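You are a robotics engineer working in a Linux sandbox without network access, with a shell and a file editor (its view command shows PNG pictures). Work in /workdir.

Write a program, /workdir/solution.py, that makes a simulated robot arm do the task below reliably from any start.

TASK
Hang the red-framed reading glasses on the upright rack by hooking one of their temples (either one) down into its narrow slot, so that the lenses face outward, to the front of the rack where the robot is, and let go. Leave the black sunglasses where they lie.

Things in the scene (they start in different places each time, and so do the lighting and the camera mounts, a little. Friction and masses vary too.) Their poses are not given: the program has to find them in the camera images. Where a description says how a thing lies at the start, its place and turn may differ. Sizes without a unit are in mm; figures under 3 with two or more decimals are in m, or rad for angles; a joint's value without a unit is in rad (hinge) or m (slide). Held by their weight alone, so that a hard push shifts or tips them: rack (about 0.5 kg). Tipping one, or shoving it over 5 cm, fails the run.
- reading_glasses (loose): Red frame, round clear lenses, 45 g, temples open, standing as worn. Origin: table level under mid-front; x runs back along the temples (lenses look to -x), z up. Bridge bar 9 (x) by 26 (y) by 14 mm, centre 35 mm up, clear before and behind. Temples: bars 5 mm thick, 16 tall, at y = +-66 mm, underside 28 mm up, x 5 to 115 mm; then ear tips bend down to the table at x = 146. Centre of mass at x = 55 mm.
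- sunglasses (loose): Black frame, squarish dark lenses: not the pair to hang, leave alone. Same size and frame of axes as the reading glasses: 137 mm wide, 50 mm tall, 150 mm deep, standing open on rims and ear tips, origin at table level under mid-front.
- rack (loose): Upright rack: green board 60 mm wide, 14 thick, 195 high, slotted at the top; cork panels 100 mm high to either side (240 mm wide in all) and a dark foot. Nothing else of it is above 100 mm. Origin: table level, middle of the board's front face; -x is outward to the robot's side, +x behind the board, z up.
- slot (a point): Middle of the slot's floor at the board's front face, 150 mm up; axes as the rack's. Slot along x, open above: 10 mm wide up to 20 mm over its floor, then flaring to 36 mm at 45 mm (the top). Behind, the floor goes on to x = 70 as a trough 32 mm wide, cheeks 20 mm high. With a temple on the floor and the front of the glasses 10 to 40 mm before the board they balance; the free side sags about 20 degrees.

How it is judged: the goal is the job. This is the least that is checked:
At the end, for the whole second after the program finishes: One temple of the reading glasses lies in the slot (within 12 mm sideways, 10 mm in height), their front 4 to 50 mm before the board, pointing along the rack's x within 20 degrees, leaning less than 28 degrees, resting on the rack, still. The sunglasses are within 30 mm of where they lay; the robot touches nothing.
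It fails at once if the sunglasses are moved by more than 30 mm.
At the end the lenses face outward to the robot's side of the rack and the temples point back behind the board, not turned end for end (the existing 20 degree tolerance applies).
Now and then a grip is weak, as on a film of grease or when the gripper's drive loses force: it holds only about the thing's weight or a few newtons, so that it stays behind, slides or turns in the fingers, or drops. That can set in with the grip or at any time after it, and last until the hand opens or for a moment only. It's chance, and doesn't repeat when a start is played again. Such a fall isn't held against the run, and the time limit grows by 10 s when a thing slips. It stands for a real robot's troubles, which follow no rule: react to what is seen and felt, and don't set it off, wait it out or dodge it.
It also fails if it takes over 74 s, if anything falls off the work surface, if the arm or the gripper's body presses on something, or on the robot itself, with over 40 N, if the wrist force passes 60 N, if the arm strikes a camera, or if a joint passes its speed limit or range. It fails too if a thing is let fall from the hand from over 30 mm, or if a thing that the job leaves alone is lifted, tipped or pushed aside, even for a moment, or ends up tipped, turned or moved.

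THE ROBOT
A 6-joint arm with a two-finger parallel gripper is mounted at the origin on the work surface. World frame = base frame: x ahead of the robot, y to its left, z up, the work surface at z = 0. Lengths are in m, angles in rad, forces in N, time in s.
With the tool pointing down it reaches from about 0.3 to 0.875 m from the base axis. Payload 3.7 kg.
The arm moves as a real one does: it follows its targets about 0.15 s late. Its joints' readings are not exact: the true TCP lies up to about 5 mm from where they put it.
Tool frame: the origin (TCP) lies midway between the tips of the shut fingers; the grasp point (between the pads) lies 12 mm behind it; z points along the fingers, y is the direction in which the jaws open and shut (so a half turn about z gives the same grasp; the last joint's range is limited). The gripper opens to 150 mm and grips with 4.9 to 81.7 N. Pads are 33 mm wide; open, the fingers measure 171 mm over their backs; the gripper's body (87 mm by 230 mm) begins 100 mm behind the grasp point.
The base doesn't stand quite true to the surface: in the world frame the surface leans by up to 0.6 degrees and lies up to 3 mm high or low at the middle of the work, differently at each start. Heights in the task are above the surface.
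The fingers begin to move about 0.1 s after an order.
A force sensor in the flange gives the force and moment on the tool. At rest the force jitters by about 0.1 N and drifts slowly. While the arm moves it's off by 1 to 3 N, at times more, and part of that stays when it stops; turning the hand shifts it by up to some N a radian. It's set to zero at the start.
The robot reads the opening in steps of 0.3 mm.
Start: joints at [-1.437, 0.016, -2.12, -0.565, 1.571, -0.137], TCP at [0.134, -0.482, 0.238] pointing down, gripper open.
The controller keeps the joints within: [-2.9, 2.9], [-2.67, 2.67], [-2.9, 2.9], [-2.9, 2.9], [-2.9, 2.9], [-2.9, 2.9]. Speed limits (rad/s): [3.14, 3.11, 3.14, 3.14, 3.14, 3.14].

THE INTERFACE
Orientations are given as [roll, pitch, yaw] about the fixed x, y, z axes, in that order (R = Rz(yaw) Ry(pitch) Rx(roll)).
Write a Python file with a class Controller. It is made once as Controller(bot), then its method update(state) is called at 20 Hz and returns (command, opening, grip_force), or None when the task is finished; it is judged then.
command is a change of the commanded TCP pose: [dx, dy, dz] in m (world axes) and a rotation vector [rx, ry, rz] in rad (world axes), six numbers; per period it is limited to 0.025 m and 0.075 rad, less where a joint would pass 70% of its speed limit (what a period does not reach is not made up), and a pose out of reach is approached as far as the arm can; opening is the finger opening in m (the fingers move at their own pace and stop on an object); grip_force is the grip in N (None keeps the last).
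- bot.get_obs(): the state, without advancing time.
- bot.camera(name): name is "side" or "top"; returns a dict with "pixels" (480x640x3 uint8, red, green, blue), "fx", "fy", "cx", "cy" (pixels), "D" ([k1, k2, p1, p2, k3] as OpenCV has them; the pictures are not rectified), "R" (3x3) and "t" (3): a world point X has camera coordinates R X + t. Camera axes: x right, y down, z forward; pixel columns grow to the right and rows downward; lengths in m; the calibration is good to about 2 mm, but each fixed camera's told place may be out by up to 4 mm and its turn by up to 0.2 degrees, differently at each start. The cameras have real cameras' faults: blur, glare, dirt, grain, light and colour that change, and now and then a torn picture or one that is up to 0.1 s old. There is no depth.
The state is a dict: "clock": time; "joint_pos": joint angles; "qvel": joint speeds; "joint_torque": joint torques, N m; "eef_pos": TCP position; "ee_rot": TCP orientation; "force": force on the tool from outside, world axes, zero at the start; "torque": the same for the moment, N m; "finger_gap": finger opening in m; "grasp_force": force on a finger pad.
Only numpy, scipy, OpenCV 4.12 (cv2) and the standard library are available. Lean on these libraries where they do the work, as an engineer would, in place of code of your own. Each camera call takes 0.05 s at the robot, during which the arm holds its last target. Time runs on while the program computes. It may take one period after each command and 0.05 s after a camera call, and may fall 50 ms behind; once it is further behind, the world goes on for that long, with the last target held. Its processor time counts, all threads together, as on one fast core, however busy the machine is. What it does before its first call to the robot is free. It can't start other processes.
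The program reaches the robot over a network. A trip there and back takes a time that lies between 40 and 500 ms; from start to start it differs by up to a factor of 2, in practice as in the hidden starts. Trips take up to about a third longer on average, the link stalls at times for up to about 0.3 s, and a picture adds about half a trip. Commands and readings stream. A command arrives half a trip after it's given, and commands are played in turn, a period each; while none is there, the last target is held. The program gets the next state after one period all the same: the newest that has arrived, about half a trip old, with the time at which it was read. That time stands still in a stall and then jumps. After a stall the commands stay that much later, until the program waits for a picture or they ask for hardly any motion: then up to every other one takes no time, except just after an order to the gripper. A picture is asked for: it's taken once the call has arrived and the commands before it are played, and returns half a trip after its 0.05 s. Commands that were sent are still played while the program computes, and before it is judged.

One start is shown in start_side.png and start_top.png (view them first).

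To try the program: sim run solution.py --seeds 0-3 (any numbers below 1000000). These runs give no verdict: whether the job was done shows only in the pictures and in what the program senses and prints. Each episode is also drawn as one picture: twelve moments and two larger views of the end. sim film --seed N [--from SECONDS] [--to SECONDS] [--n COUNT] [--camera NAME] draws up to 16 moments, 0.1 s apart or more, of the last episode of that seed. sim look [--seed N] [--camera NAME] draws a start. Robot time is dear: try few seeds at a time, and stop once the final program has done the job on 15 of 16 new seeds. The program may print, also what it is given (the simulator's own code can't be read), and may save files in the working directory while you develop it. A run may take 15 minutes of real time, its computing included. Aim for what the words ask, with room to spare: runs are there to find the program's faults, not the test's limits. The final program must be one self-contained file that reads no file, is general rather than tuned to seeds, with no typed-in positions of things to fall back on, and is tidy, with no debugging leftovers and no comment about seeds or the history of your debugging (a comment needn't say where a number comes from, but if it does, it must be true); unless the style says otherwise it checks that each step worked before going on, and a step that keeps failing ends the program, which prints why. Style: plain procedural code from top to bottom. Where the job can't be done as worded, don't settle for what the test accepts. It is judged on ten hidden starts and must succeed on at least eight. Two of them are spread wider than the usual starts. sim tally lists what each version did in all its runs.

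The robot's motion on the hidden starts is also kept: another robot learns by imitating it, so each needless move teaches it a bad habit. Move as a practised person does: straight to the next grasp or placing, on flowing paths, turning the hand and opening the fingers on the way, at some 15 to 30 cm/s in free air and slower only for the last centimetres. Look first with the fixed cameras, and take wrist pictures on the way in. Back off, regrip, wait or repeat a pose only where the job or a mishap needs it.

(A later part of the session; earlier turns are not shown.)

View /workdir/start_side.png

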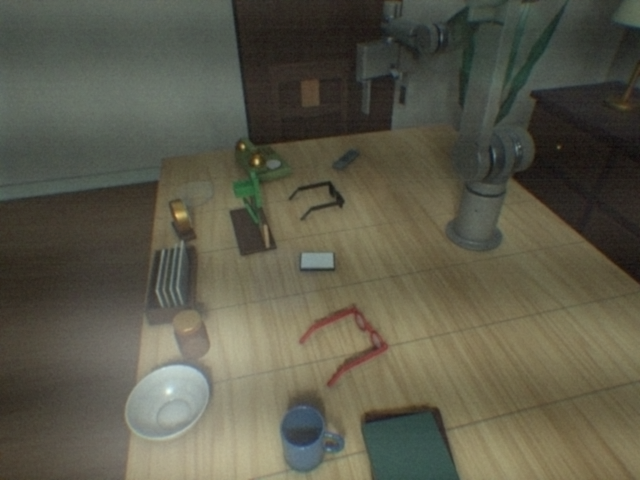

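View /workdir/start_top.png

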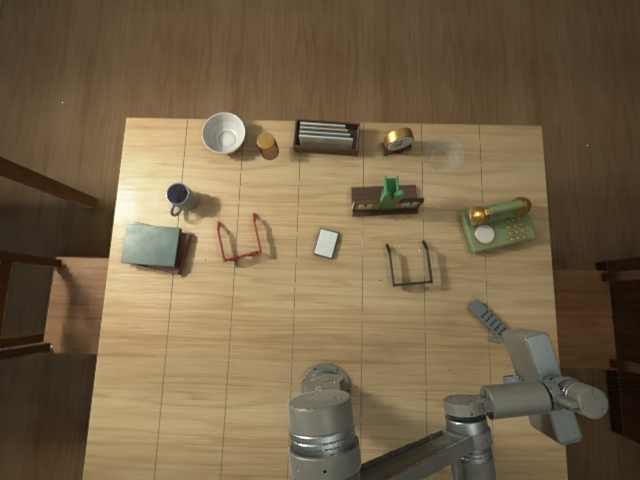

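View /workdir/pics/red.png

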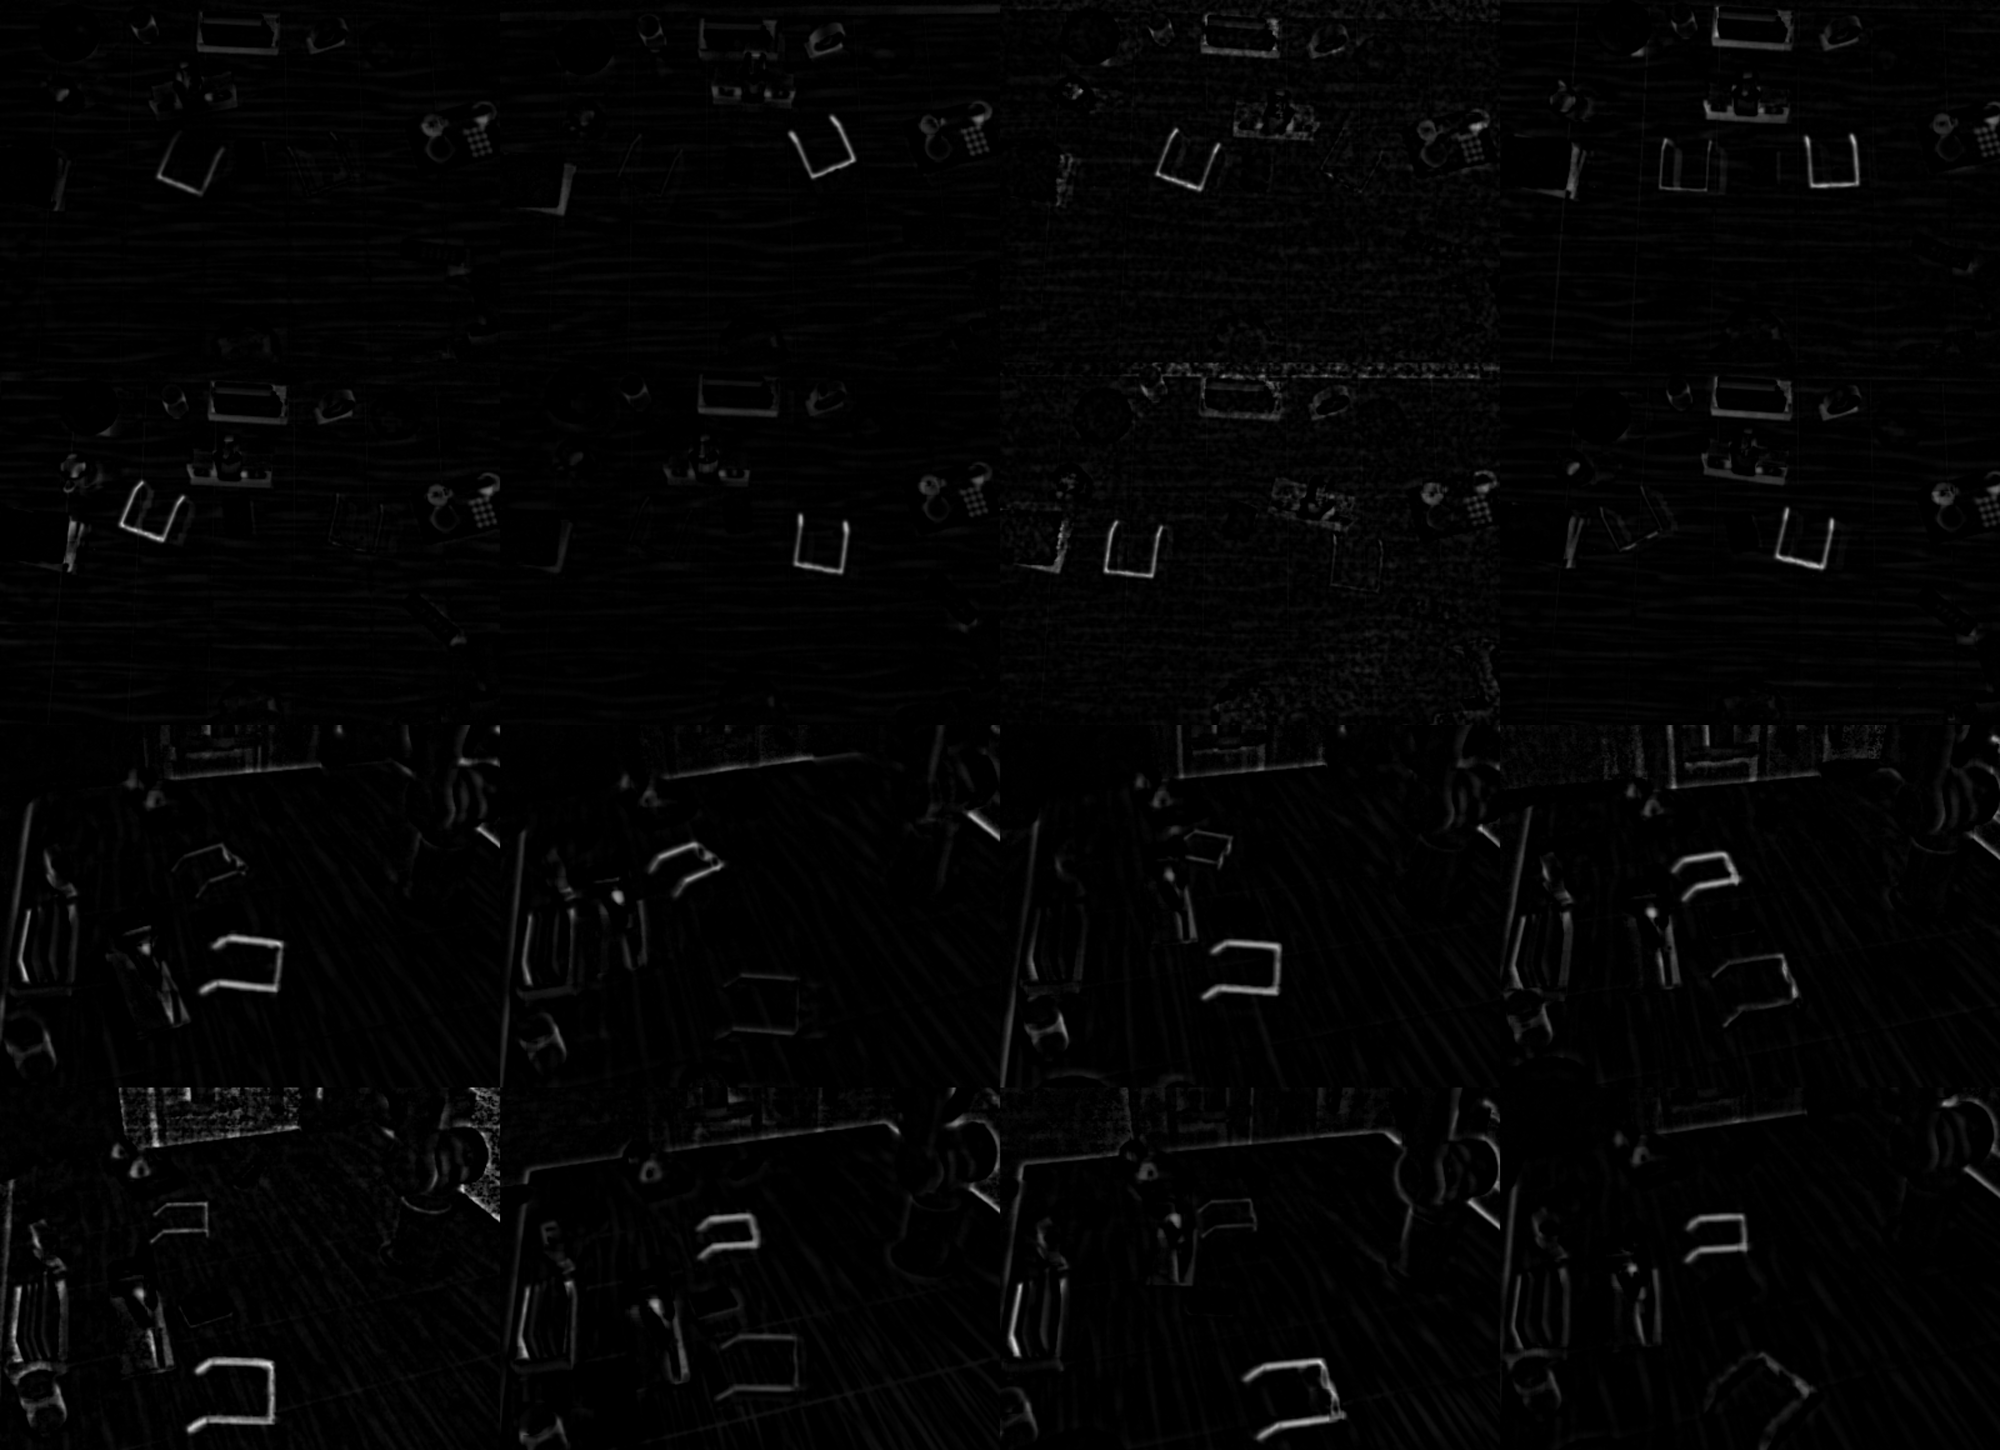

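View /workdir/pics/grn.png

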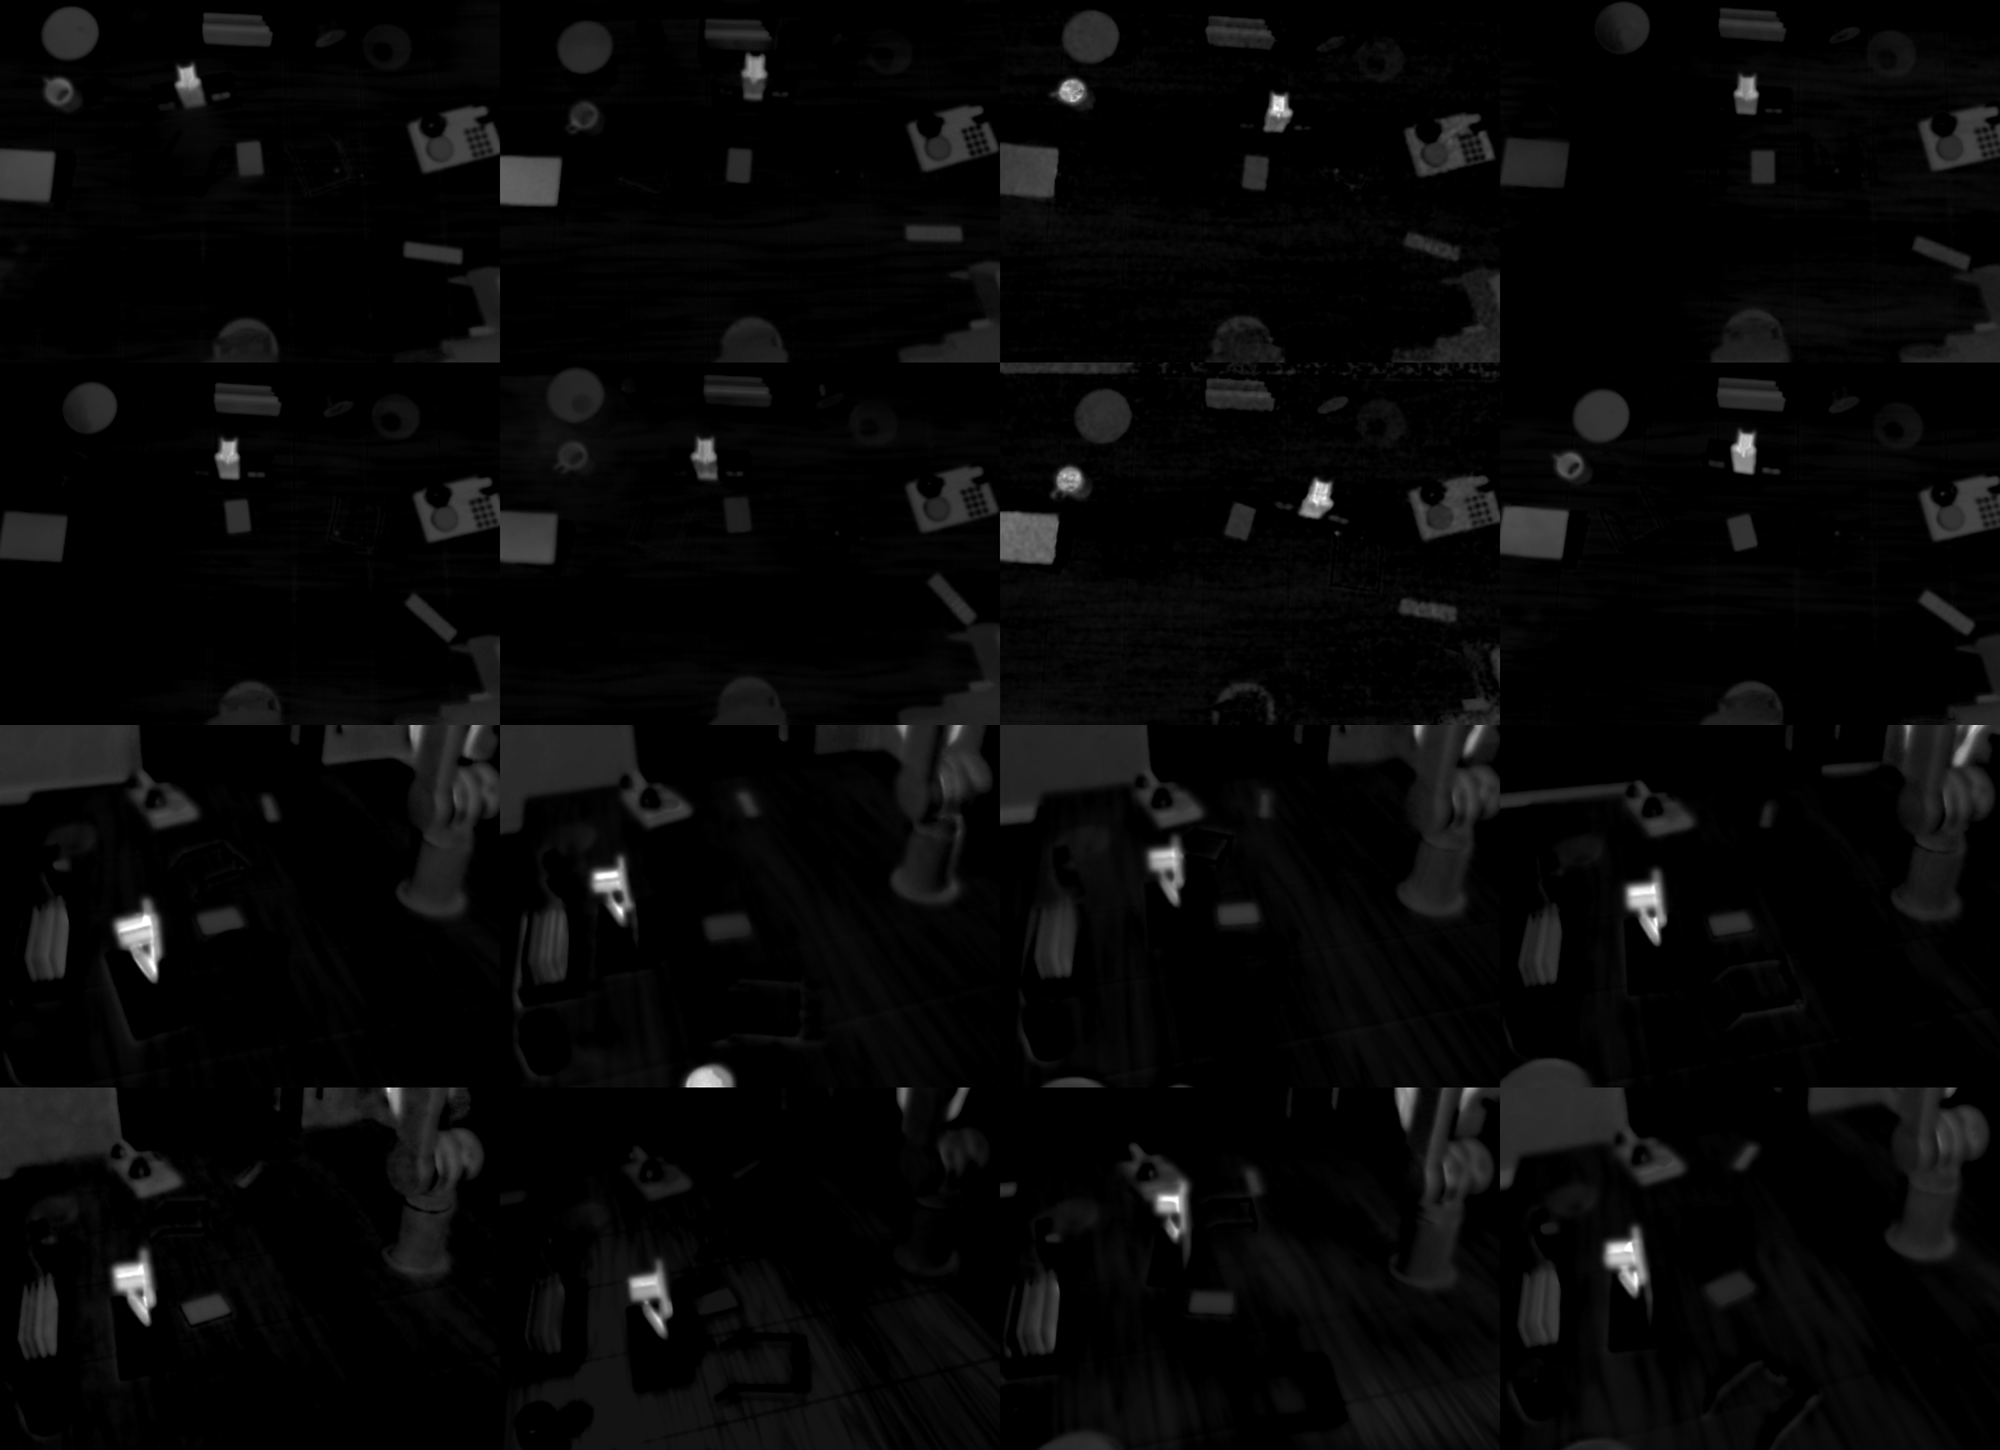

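```bash
cd /workdir; cat > rk.py <<'E'
import pickle,cv2,numpy as np,time
from scipy.optimize import least_squares
from scipy.spatial.transform import Rotation as Rot
def project(c,P):
    q=P@c['R'].T+c['t']; x=q[...,:2]/q[...,2:]; r2=(x*x).sum(-1,keepdims=True); D=c['D']
    x=x*(1+r2*(D[0]+r2*(D[1]+r2*D[4])))
    return x*[c['fx'],c['fy']]+[c['cx'],c['cy']]
def Rz(a): return np.array([[np.cos(a),-np.sin(a),0],[np.sin(a),np.cos(a),0],[0,0,1]])
DIM=dict(fx0=-30,fx1=70,fy=120,fz=10,px0=2,px1=12,tw=20,tz=142,sy=10,sx=55,sz=80,st=12,bx1=14,tx=70,tt=170,pz=100,py=120,cz=92)
def box(x0,x1,y0,y1,z0,z1): return prism([(y0,z0),(y1,z0),(y1,z1),(y0,z1)],x0,x1)
def prism(yz,x0,x1): return np.array([[(x,y,z) for y,z in yz] for x in(x0,x1)],float)
def parts(d):
    P=[('foot',box(d['fx0'],d['fx1'],-d['fy'],d['fy'],0,d['fz'])),('green',box(0,14,-30,30,d['fz'],100)),('green',box(0,14,-30,30,100,150)),('green',box(14,d['tx'],-d['tw'],d['tw'],d['tz'],150))]
    P.append(('green',np.array([[(14,y,d['sz']),(d['sx'],y,d['tz']),(d['sx']-d['st'],y,d['tz']),(14,y,d['sz']+d['st']*1.5)] for y in(-d['sy'],d['sy'])],float)))
    for s in(-1,1):
        P+=[('cork',box(d['px0'],d['px1'],s*30,s*d['py'],d['fz'],d['pz'])),('green',box(0,14,s*5,s*30,150,170)),('green',prism([(s*5,170),(s*30,170),(s*30,195),(s*18,195)],0,14)),('green',box(14,d['tx'],s*16,s*d['tw'],150,d['tt']))]
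    return P
def faces(d):
    F=[];N=[];L=[];C=[];keys={}
    for m,v in parts(d):
        v=v/1000; c=v.mean((0,1))
        for f in [v[0],v[1]]+[np.array([v[0,i-1],v[0,i],v[1,i],v[1,i-1]]) for i in range(4)]:
            n=np.cross(f[1]-f[0],f[2]-f[0]); n/=np.linalg.norm(n); n*=np.sign(n@(f.mean(0)-c))
            F.append(f);N.append(n);C.append(c if m!='foot' else [0,0,-1]);L.append(keys.setdefault((m,tuple(np.round(n).astype(int)),c[0]>.015 and c[2]>.14),len(keys)+1))
    return np.array(F),np.array(N),np.array(L),np.array(C)
S=4
def labels(c,M,pose,roi):
    F,N,L,C=M; R=Rz(pose[3]); eye=R.T@(-c['R'].T@c['t']-pose[:3])
    uv=np.round(((project(c,F@R.T+pose[:3])-roi[:2]+.5)*S-.5)*16).astype(np.int32)
    im=np.zeros((roi[3]*S,roi[2]*S),np.uint8)
    vis=((eye-F[:,0])*N).sum(1)>0
    for i in np.argsort(-np.linalg.norm(C-eye,axis=1),kind='stable'):
        if vis[i]: cv2.fillConvexPoly(im,uv[i],int(L[i]),cv2.LINE_8,4)
    return im
class Fit:
    def __init__(s,c,M,pose,sig):
        s.c=c; uv=project(c,M[0]@Rz(pose[3]).T+pose[:3]).reshape(-1,2); lo=np.floor(uv.min(0)-8).astype(int); hi=np.ceil(uv.max(0)+8).astype(int)
        s.roi=np.r_[lo,hi-lo]; x,y,w,h=s.roi
        f=c['pixels'].astype(np.float32); f/=np.median(f[180:380:4,180:460:4].reshape(-1,3),0)
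        f=cv2.GaussianBlur(f,(0,0),.5)[y:y+h,x:x+w]
        s.f=np.dstack([f.mean(2),3*(f[...,1]-f[...,0])])
        s.mask=cv2.dilate((labels(c,M,pose,s.roi)[2::S,2::S]>0).astype(np.uint8),np.ones((9,9)))>0
        s.idx=(np.arange(h*S)[:,None]//S*w+np.arange(w*S)//S); s.sig=sig
    def res(s,M,pose,show=False):
        x,y,w,h=s.roi; lab=labels(s.c,M,pose,s.roi); n=M[2].max()+1
        A=np.bincount((s.idx*n+lab).ravel(),minlength=w*h*n).reshape(h,w,n).astype(np.float32)/S/S
        A=cv2.GaussianBlur(A,(0,0),s.sig)
        a=A[s.mask].astype(float); b=s.f[s.mask]
        col=np.linalg.solve(a.T@a+1e-2*np.eye(n),a.T@b)
        if show: return A@col
        return (a@col-b).ravel()
def gn(fun,x,step,it=6,scale=.1):
    x=np.array(x,float)
    for k in range(it):
        r=fun(x); J=np.stack([(fun(x+e)-fun(x-e))/2 for e in np.diag(step)],1); w=1/(1+(r/scale)**2)
        H=J.T@(J*w[:,None]); x-=1.3*np.linalg.solve(H+1e-3*np.eye(len(x)),J.T@(w*r))*step
    return x
def coarse(cs):
    ms=[]
    for c in cs:
        f=c['pixels'].astype(np.float32); f/=np.median(f[180:380:4,180:460:4].reshape(-1,3),0)
        ms.append(cv2.GaussianBlur((f[...,1]-f[...,0])/(f[...,1]+f[...,0]+.1),(0,0),3))
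    g=np.stack(np.meshgrid(np.arange(.3,.9,.004),np.arange(-.45,.45,.004),[.155]),-1).reshape(-1,3)
    sc=[]
    for c,m in zip(cs,ms):
        uv=np.clip(project(c,g).round().astype(int),0,[639,479]); sc.append(m[uv[:,1],uv[:,0]])
    return g[np.argmax(np.min(sc,0))]
if __name__=='__main__':
    M=faces(DIM); data=[];poses=[]
    for s in range(8):
        d=pickle.load(open(f'data/s{s}.pkl','rb')); cs=[d['top'][0],d['side'][0]]
        for c,n in zip(cs,('top','side')): c['pixels']=np.mean([k['pixels'] for k in d[n]],0)
        p=coarse(cs); best=None
        mk=lambda a:np.r_[p[:2]-Rz(a)[:2,0]*.032,0,a]
        def sc(a):
            r=Fit(cs[0],M,mk(a),1.5); return np.mean(r.res(M,mk(a))**2)/np.var(r.f[r.mask],axis=0).mean()
        pose=mk(min(np.arange(-.7,.7,.07),key=sc))
        for sg in(2,1):
            fs=[Fit(c,M,pose,sg) for c in cs]
            pose=gn(lambda x:np.concatenate([f.res(M,x) for f in fs]),pose,np.array([.001,.001,.001,.01]))
        print(s,p,pose.round(4)); data.append(cs); poses.append([pose.copy(),pose.copy()])
    keys=['fx0','fx1','fy','fz','px0','px1','tw','tz','sy','sx','sz','st','py']
    for it in range(4):
        fs=[[Fit(c,M,p,sg) for c,p,sg in zip(cs,ps,(.8,1.))] for cs,ps in zip(data,poses)]
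        for f2,ps in zip(fs,poses):
            x=gn(lambda x:np.r_[f2[0].res(M,x[:4]),f2[1].res(M,np.r_[x[4],x[5],x[2],x[3]]),x[2]*300],np.r_[ps[0],ps[1][:2]],np.array([.001,.001,.001,.01,.001,.001]),3)
            ps[0]=x[:4];ps[1]=np.r_[x[4],x[5],x[2],x[3]]
        def fun(v):
            M=faces({**DIM,**dict(zip(keys,v))}); return np.concatenate([f.res(M,p) for f2,ps in zip(fs,poses) for f,p in zip(f2,ps)])
        v=gn(fun,[DIM[k] for k in keys],np.ones(len(keys)),3); DIM.update(zip(keys,v)); M=faces(DIM); print({k:round(float(x),1) for k,x in DIM.items()})
    for ps in poses: print(ps[0].round(4),((ps[1]-ps[0])*1000).round(1))
    out=[]
    for s in (0,3,5,7):
        row=[]
        for f,p in zip(fs[s],poses[s]):
            for im in(f.f,f.res(M,p,True)):
                l,g=im[...,0],im[...,1]/3; v=np.clip(np.dstack([l-g/2,l+g/2,l-g/2])*180,0,255).astype(np.uint8); o=np.zeros((105,100,3),np.uint8); v=v[:105,:100]; o[:v.shape[0],:v.shape[1]]=v; row.append(cv2.resize(o,None,fx=4,fy=4,interpolation=cv2.INTER_CUBIC))
        out.append(np.hstack(row))
    cv2.imwrite('pics/fit.png',np.vstack(out))
E
time OMP_NUM_THREADS=1 python3 rk.py
```

View /workdir/pics/fit.png

```text
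0 [0.72  0.15  0.155] [ 6.848e-01  1.459e-01 -1.000e-04  1.671e-01]
1 [ 0.744 -0.018  0.155] [ 0.7148 -0.0125 -0.0015 -0.1058]
2 [ 0.64  -0.078  0.155] [ 0.6174 -0.0818 -0.0082 -0.0168]
3 [0.664 0.026 0.155] [ 0.6409  0.0307 -0.0015 -0.0132]
4 [0.692 0.066 0.155] [ 0.6663  0.069  -0.0044 -0.0203]
5 [0.676 0.106 0.155] [ 0.6476  0.1096 -0.0017 -0.0391]
6 [ 0.572 -0.186  0.155] [ 0.5496 -0.1808  0.002  -0.2379]
7 [0.696 0.034 0.155] [ 6.733e-01  3.580e-02 -3.000e-04 -1.147e-01]
{'fx0': -28.1, 'fx1': 77.6, 'fy': 120.5, 'fz': 10.1, 'px0': 0.8, 'px1': 11.9, 'tw': 21.5, 'tz': 142.2, 'sy': 17.2, 'sx': 52.5, 'sz': 79.9, 'st': 10.1, 'bx1': 14.0, 'tx': 70.0, 'tt': 170.0, 'pz': 100.0, 'py': 119.6, 'cz': 92.0}
{'fx0': -27.2, 'fx1': 84.9, 'fy': 121.0, 'fz': 10.4, 'px0': 0.2, 'px1': 11.6, 'tw': 22.0, 'tz': 142.2, 'sy': 23.0, 'sx': 51.4, 'sz': 79.9, 'st': 7.9, 'bx1': 14.0, 'tx': 70.0, 'tt': 170.0, 'pz': 100.0, 'py': 118.4, 'cz': 92.0}
{'fx0': -26.5, 'fx1': 86.3, 'fy': 121.5, 'fz': 10.6, 'px0': -0.3, 'px1': 11.4, 'tw': 21.9, 'tz': 142.2, 'sy': 24.0, 'sx': 53.0, 'sz': 74.1, 'st': 7.6, 'bx1': 14.0, 'tx': 70.0, 'tt': 170.0, 'pz': 100.0, 'py': 117.8, 'cz': 92.0}
{'fx0': -25.8, 'fx1': 86.9, 'fy': 121.8, 'fz': 10.9, 'px0': -0.4, 'px1': 11.6, 'tw': 21.9, 'tz': 142.7, 'sy': 23.9, 'sx': 54.9, 'sz': 64.7, 'st': 9.2, 'bx1': 14.0, 'tx': 70.0, 'tt': 170.0, 'pz': 100.0, 'py': 117.8, 'cz': 92.0}
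[0.6813 0.1438 0.0102 0.1741] [ 0.1 14.   0.   0. ]
[ 0.7064 -0.0111  0.0085 -0.0877] [ 9.  12.9  0.   0. ]
[ 0.6172 -0.0816 -0.0057 -0.0391] [0.3 7.5 0.  0. ]
[ 0.641   0.0306 -0.0033 -0.034 ] [-1.3  0.8  0.   0. ]
[ 0.6614  0.07   -0.0009 -0.0339] [4.7 5.5 0.  0. ]
[ 0.6439  0.1095  0.005  -0.0468] [ 4.2 11.8  0.   0. ]
[ 0.5506 -0.1823  0.0034 -0.2393] [-0.1  2.9  0.   0. ]
[ 0.6713  0.0359  0.0021 -0.1186] [2.4 2.3 0.  0. ]

real	0m19.288s
user	0m18.521s
sys	0m0.628s
```

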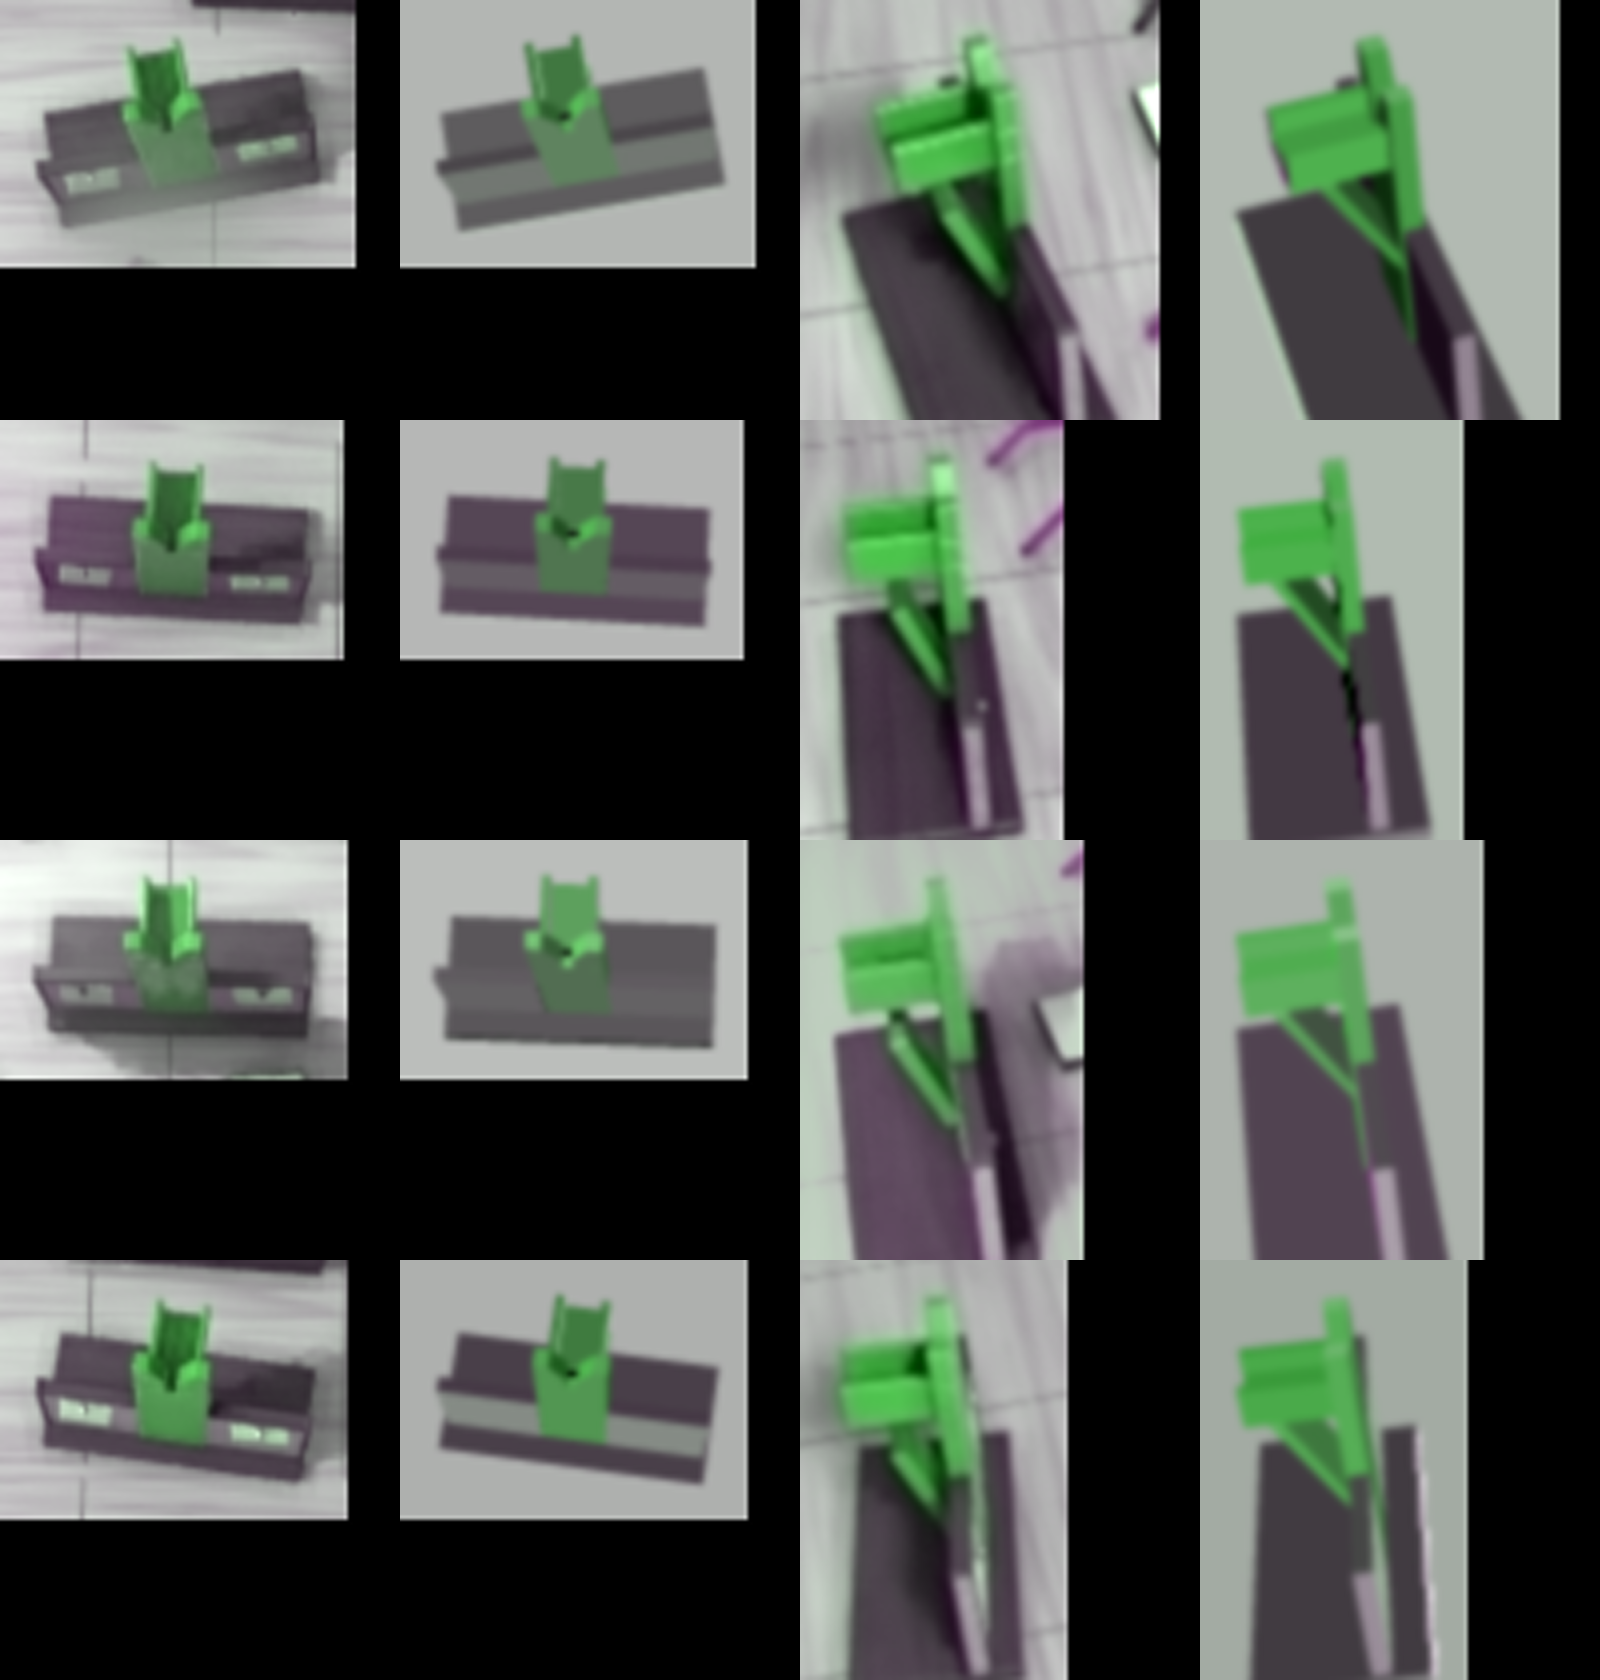

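```bash
cd /workdir; python3 - <<'E'
s=open('rk.py').read()
s=s.replace("DIM=dict(fx0=-30,fx1=70,fy=120,fz=10,px0=2,px1=12,tw=20,tz=142,sy=10,sx=55,sz=80,st=12,","DIM=dict(fx0=-26,fx1=87,fy=120,fz=11,px0=2,px1=12,tw=22,tz=142,sy=20,sw=8,sx=55,sz=40,st=10,cx0=-1,cx1=15,cy=122,")
a=s.index("    P.append(('green',np.array"); b=s.index("    for s in(-1,1):")
s=s[:a]+s[b:]
s=s.replace("    return P\n","""        P.append(('strut',np.array([[(14,y,d['sz']),(d['sx'],y,d['tz']),(d['sx']-d['st'],y,d['tz']),(14,y,d['sz']+d['st']*2.2)] for y in(s*d['sy'],s*(d['sy']-d['sw']))],float)))
        P.append(('cap',box(d['cx0'],d['cx1'],s*30,s*d['cy'],d['cz'],100)))
    return P
""").replace("d['fz'],d['pz']))","d['fz'],d['cz']))")
s=s.replace("'sy','sx','sz','st','py']","'sy','sw','sx','sz','st','py','cx0','cx1','cy','cz']").replace("range(4):\n        fs","range(6):\n        fs")
s=s.replace("f2[0].res(M,x[:4]),f2[1].res(M,np.r_[x[4],x[5],x[2],x[3]]),x[2]*300]","f2[0].res(M,np.r_[x[0],x[1],0,x[3]]),f2[1].res(M,np.r_[x[4],x[5],0,x[3]])]").replace("ps[0]=x[:4];","x[2]=0;ps[0]=x[:4];")
s=s.replace("C.append(c if m!='foot' else [0,0,-1])","C.append(c if m!='foot' else [0,0,-1])")
open('rk.py','w').write(s)
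E
time OMP_NUM_THREADS=1 python3 rk.py
```

View /workdir/pics/fit.png

```text
0 [0.72  0.15  0.155] [0.6809 0.1452 0.0008 0.1787]
1 [ 0.744 -0.018  0.155] [ 0.7148 -0.012  -0.0016 -0.0975]
2 [ 0.64  -0.078  0.155] [ 0.6167 -0.0819 -0.0096 -0.0329]
3 [0.664 0.026 0.155] [ 0.639   0.031  -0.0021 -0.0314]
4 [0.692 0.066 0.155] [ 0.6646  0.0691 -0.0057 -0.0371]
5 [0.676 0.106 0.155] [ 0.647   0.1096 -0.0034 -0.0424]
6 [ 0.572 -0.186  0.155] [ 0.55   -0.1817  0.002  -0.2401]
7 [0.696 0.034 0.155] [ 6.725e-01  3.540e-02  2.000e-04 -1.212e-01]
{'fx0': -25.0, 'fx1': 87.6, 'fy': 119.8, 'fz': 11.0, 'px0': 1.0, 'px1': 12.4, 'tw': 21.9, 'tz': 141.4, 'sy': 21.4, 'sw': 14.4, 'sx': 57.0, 'sz': 30.0, 'st': 13.2, 'cx0': -0.5, 'cx1': 14.9, 'cy': 118.9, 'bx1': 14.0, 'tx': 70.0, 'tt': 170.0, 'pz': 100.0, 'py': 121.8, 'cz': 91.8}
{'fx0': -24.4, 'fx1': 87.7, 'fy': 119.5, 'fz': 11.5, 'px0': 0.8, 'px1': 12.6, 'tw': 21.7, 'tz': 140.9, 'sy': 23.0, 'sw': 21.3, 'sx': 58.0, 'sz': 26.3, 'st': 13.8, 'cx0': -0.2, 'cx1': 15.0, 'cy': 116.2, 'bx1': 14.0, 'tx': 70.0, 'tt': 170.0, 'pz': 100.0, 'py': 122.5, 'cz': 92.1}
{'fx0': -23.9, 'fx1': 87.8, 'fy': 119.4, 'fz': 11.7, 'px0': 0.8, 'px1': 12.8, 'tw': 21.6, 'tz': 140.8, 'sy': 23.2, 'sw': 26.0, 'sx': 59.1, 'sz': 24.0, 'st': 14.8, 'cx0': -0.2, 'cx1': 15.1, 'cy': 114.3, 'bx1': 14.0, 'tx': 70.0, 'tt': 170.0, 'pz': 100.0, 'py': 122.6, 'cz': 92.3}
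{'fx0': -23.6, 'fx1': 88.0, 'fy': 119.4, 'fz': 11.8, 'px0': 0.9, 'px1': 12.9, 'tw': 21.5, 'tz': 140.8, 'sy': 23.4, 'sw': 23.6, 'sx': 59.7, 'sz': 22.5, 'st': 15.5, 'cx0': -0.1, 'cx1': 15.2, 'cy': 113.2, 'bx1': 14.0, 'tx': 70.0, 'tt': 170.0, 'pz': 100.0, 'py': 122.3, 'cz': 92.3}
{'fx0': -23.4, 'fx1': 88.1, 'fy': 119.4, 'fz': 11.9, 'px0': 0.9, 'px1': 13.0, 'tw': 21.5, 'tz': 140.7, 'sy': 23.7, 'sw': 30.0, 'sx': 60.2, 'sz': 21.5, 'st': 15.9, 'cx0': -0.2, 'cx1': 15.4, 'cy': 112.6, 'bx1': 14.0, 'tx': 70.0, 'tt': 170.0, 'pz': 100.0, 'py': 122.3, 'cz': 92.6}
{'fx0': -23.2, 'fx1': 88.2, 'fy': 119.4, 'fz': 12.0, 'px0': 1.0, 'px1': 13.1, 'tw': 21.5, 'tz': 140.7, 'sy': 24.3, 'sw': 24.8, 'sx': 60.4, 'sz': 21.4, 'st': 15.9, 'cx0': -0.2, 'cx1': 15.3, 'cy': 112.2, 'bx1': 14.0, 'tx': 70.0, 'tt': 170.0, 'pz': 100.0, 'py': 122.2, 'cz': 92.4}
[0.6831 0.1449 0.     0.1779] [-5.  -0.7  0.   0. ]
[ 0.7102 -0.0117  0.     -0.0882] [4.2 0.1 0.  0. ]
[ 0.6136 -0.0808  0.     -0.0423] [ 2.8 11.9  0.   0. ]
[ 0.638   0.0309  0.     -0.0359] [-0.2  2.8  0.   0. ]
[ 0.6595  0.0698  0.     -0.0375] [4.9 4.6 0.  0. ]
[ 0.6447  0.1096  0.     -0.0446] [1.8 3.3 0.  0. ]
[ 0.5505 -0.1828  0.     -0.2405] [-1.1 -1.6  0.   0. ]
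[ 0.6704  0.0359  0.     -0.1205] [ 2.2 -2.3  0.   0. ]

real	0m38.082s
user	0m37.351s
sys	0m0.640s
```

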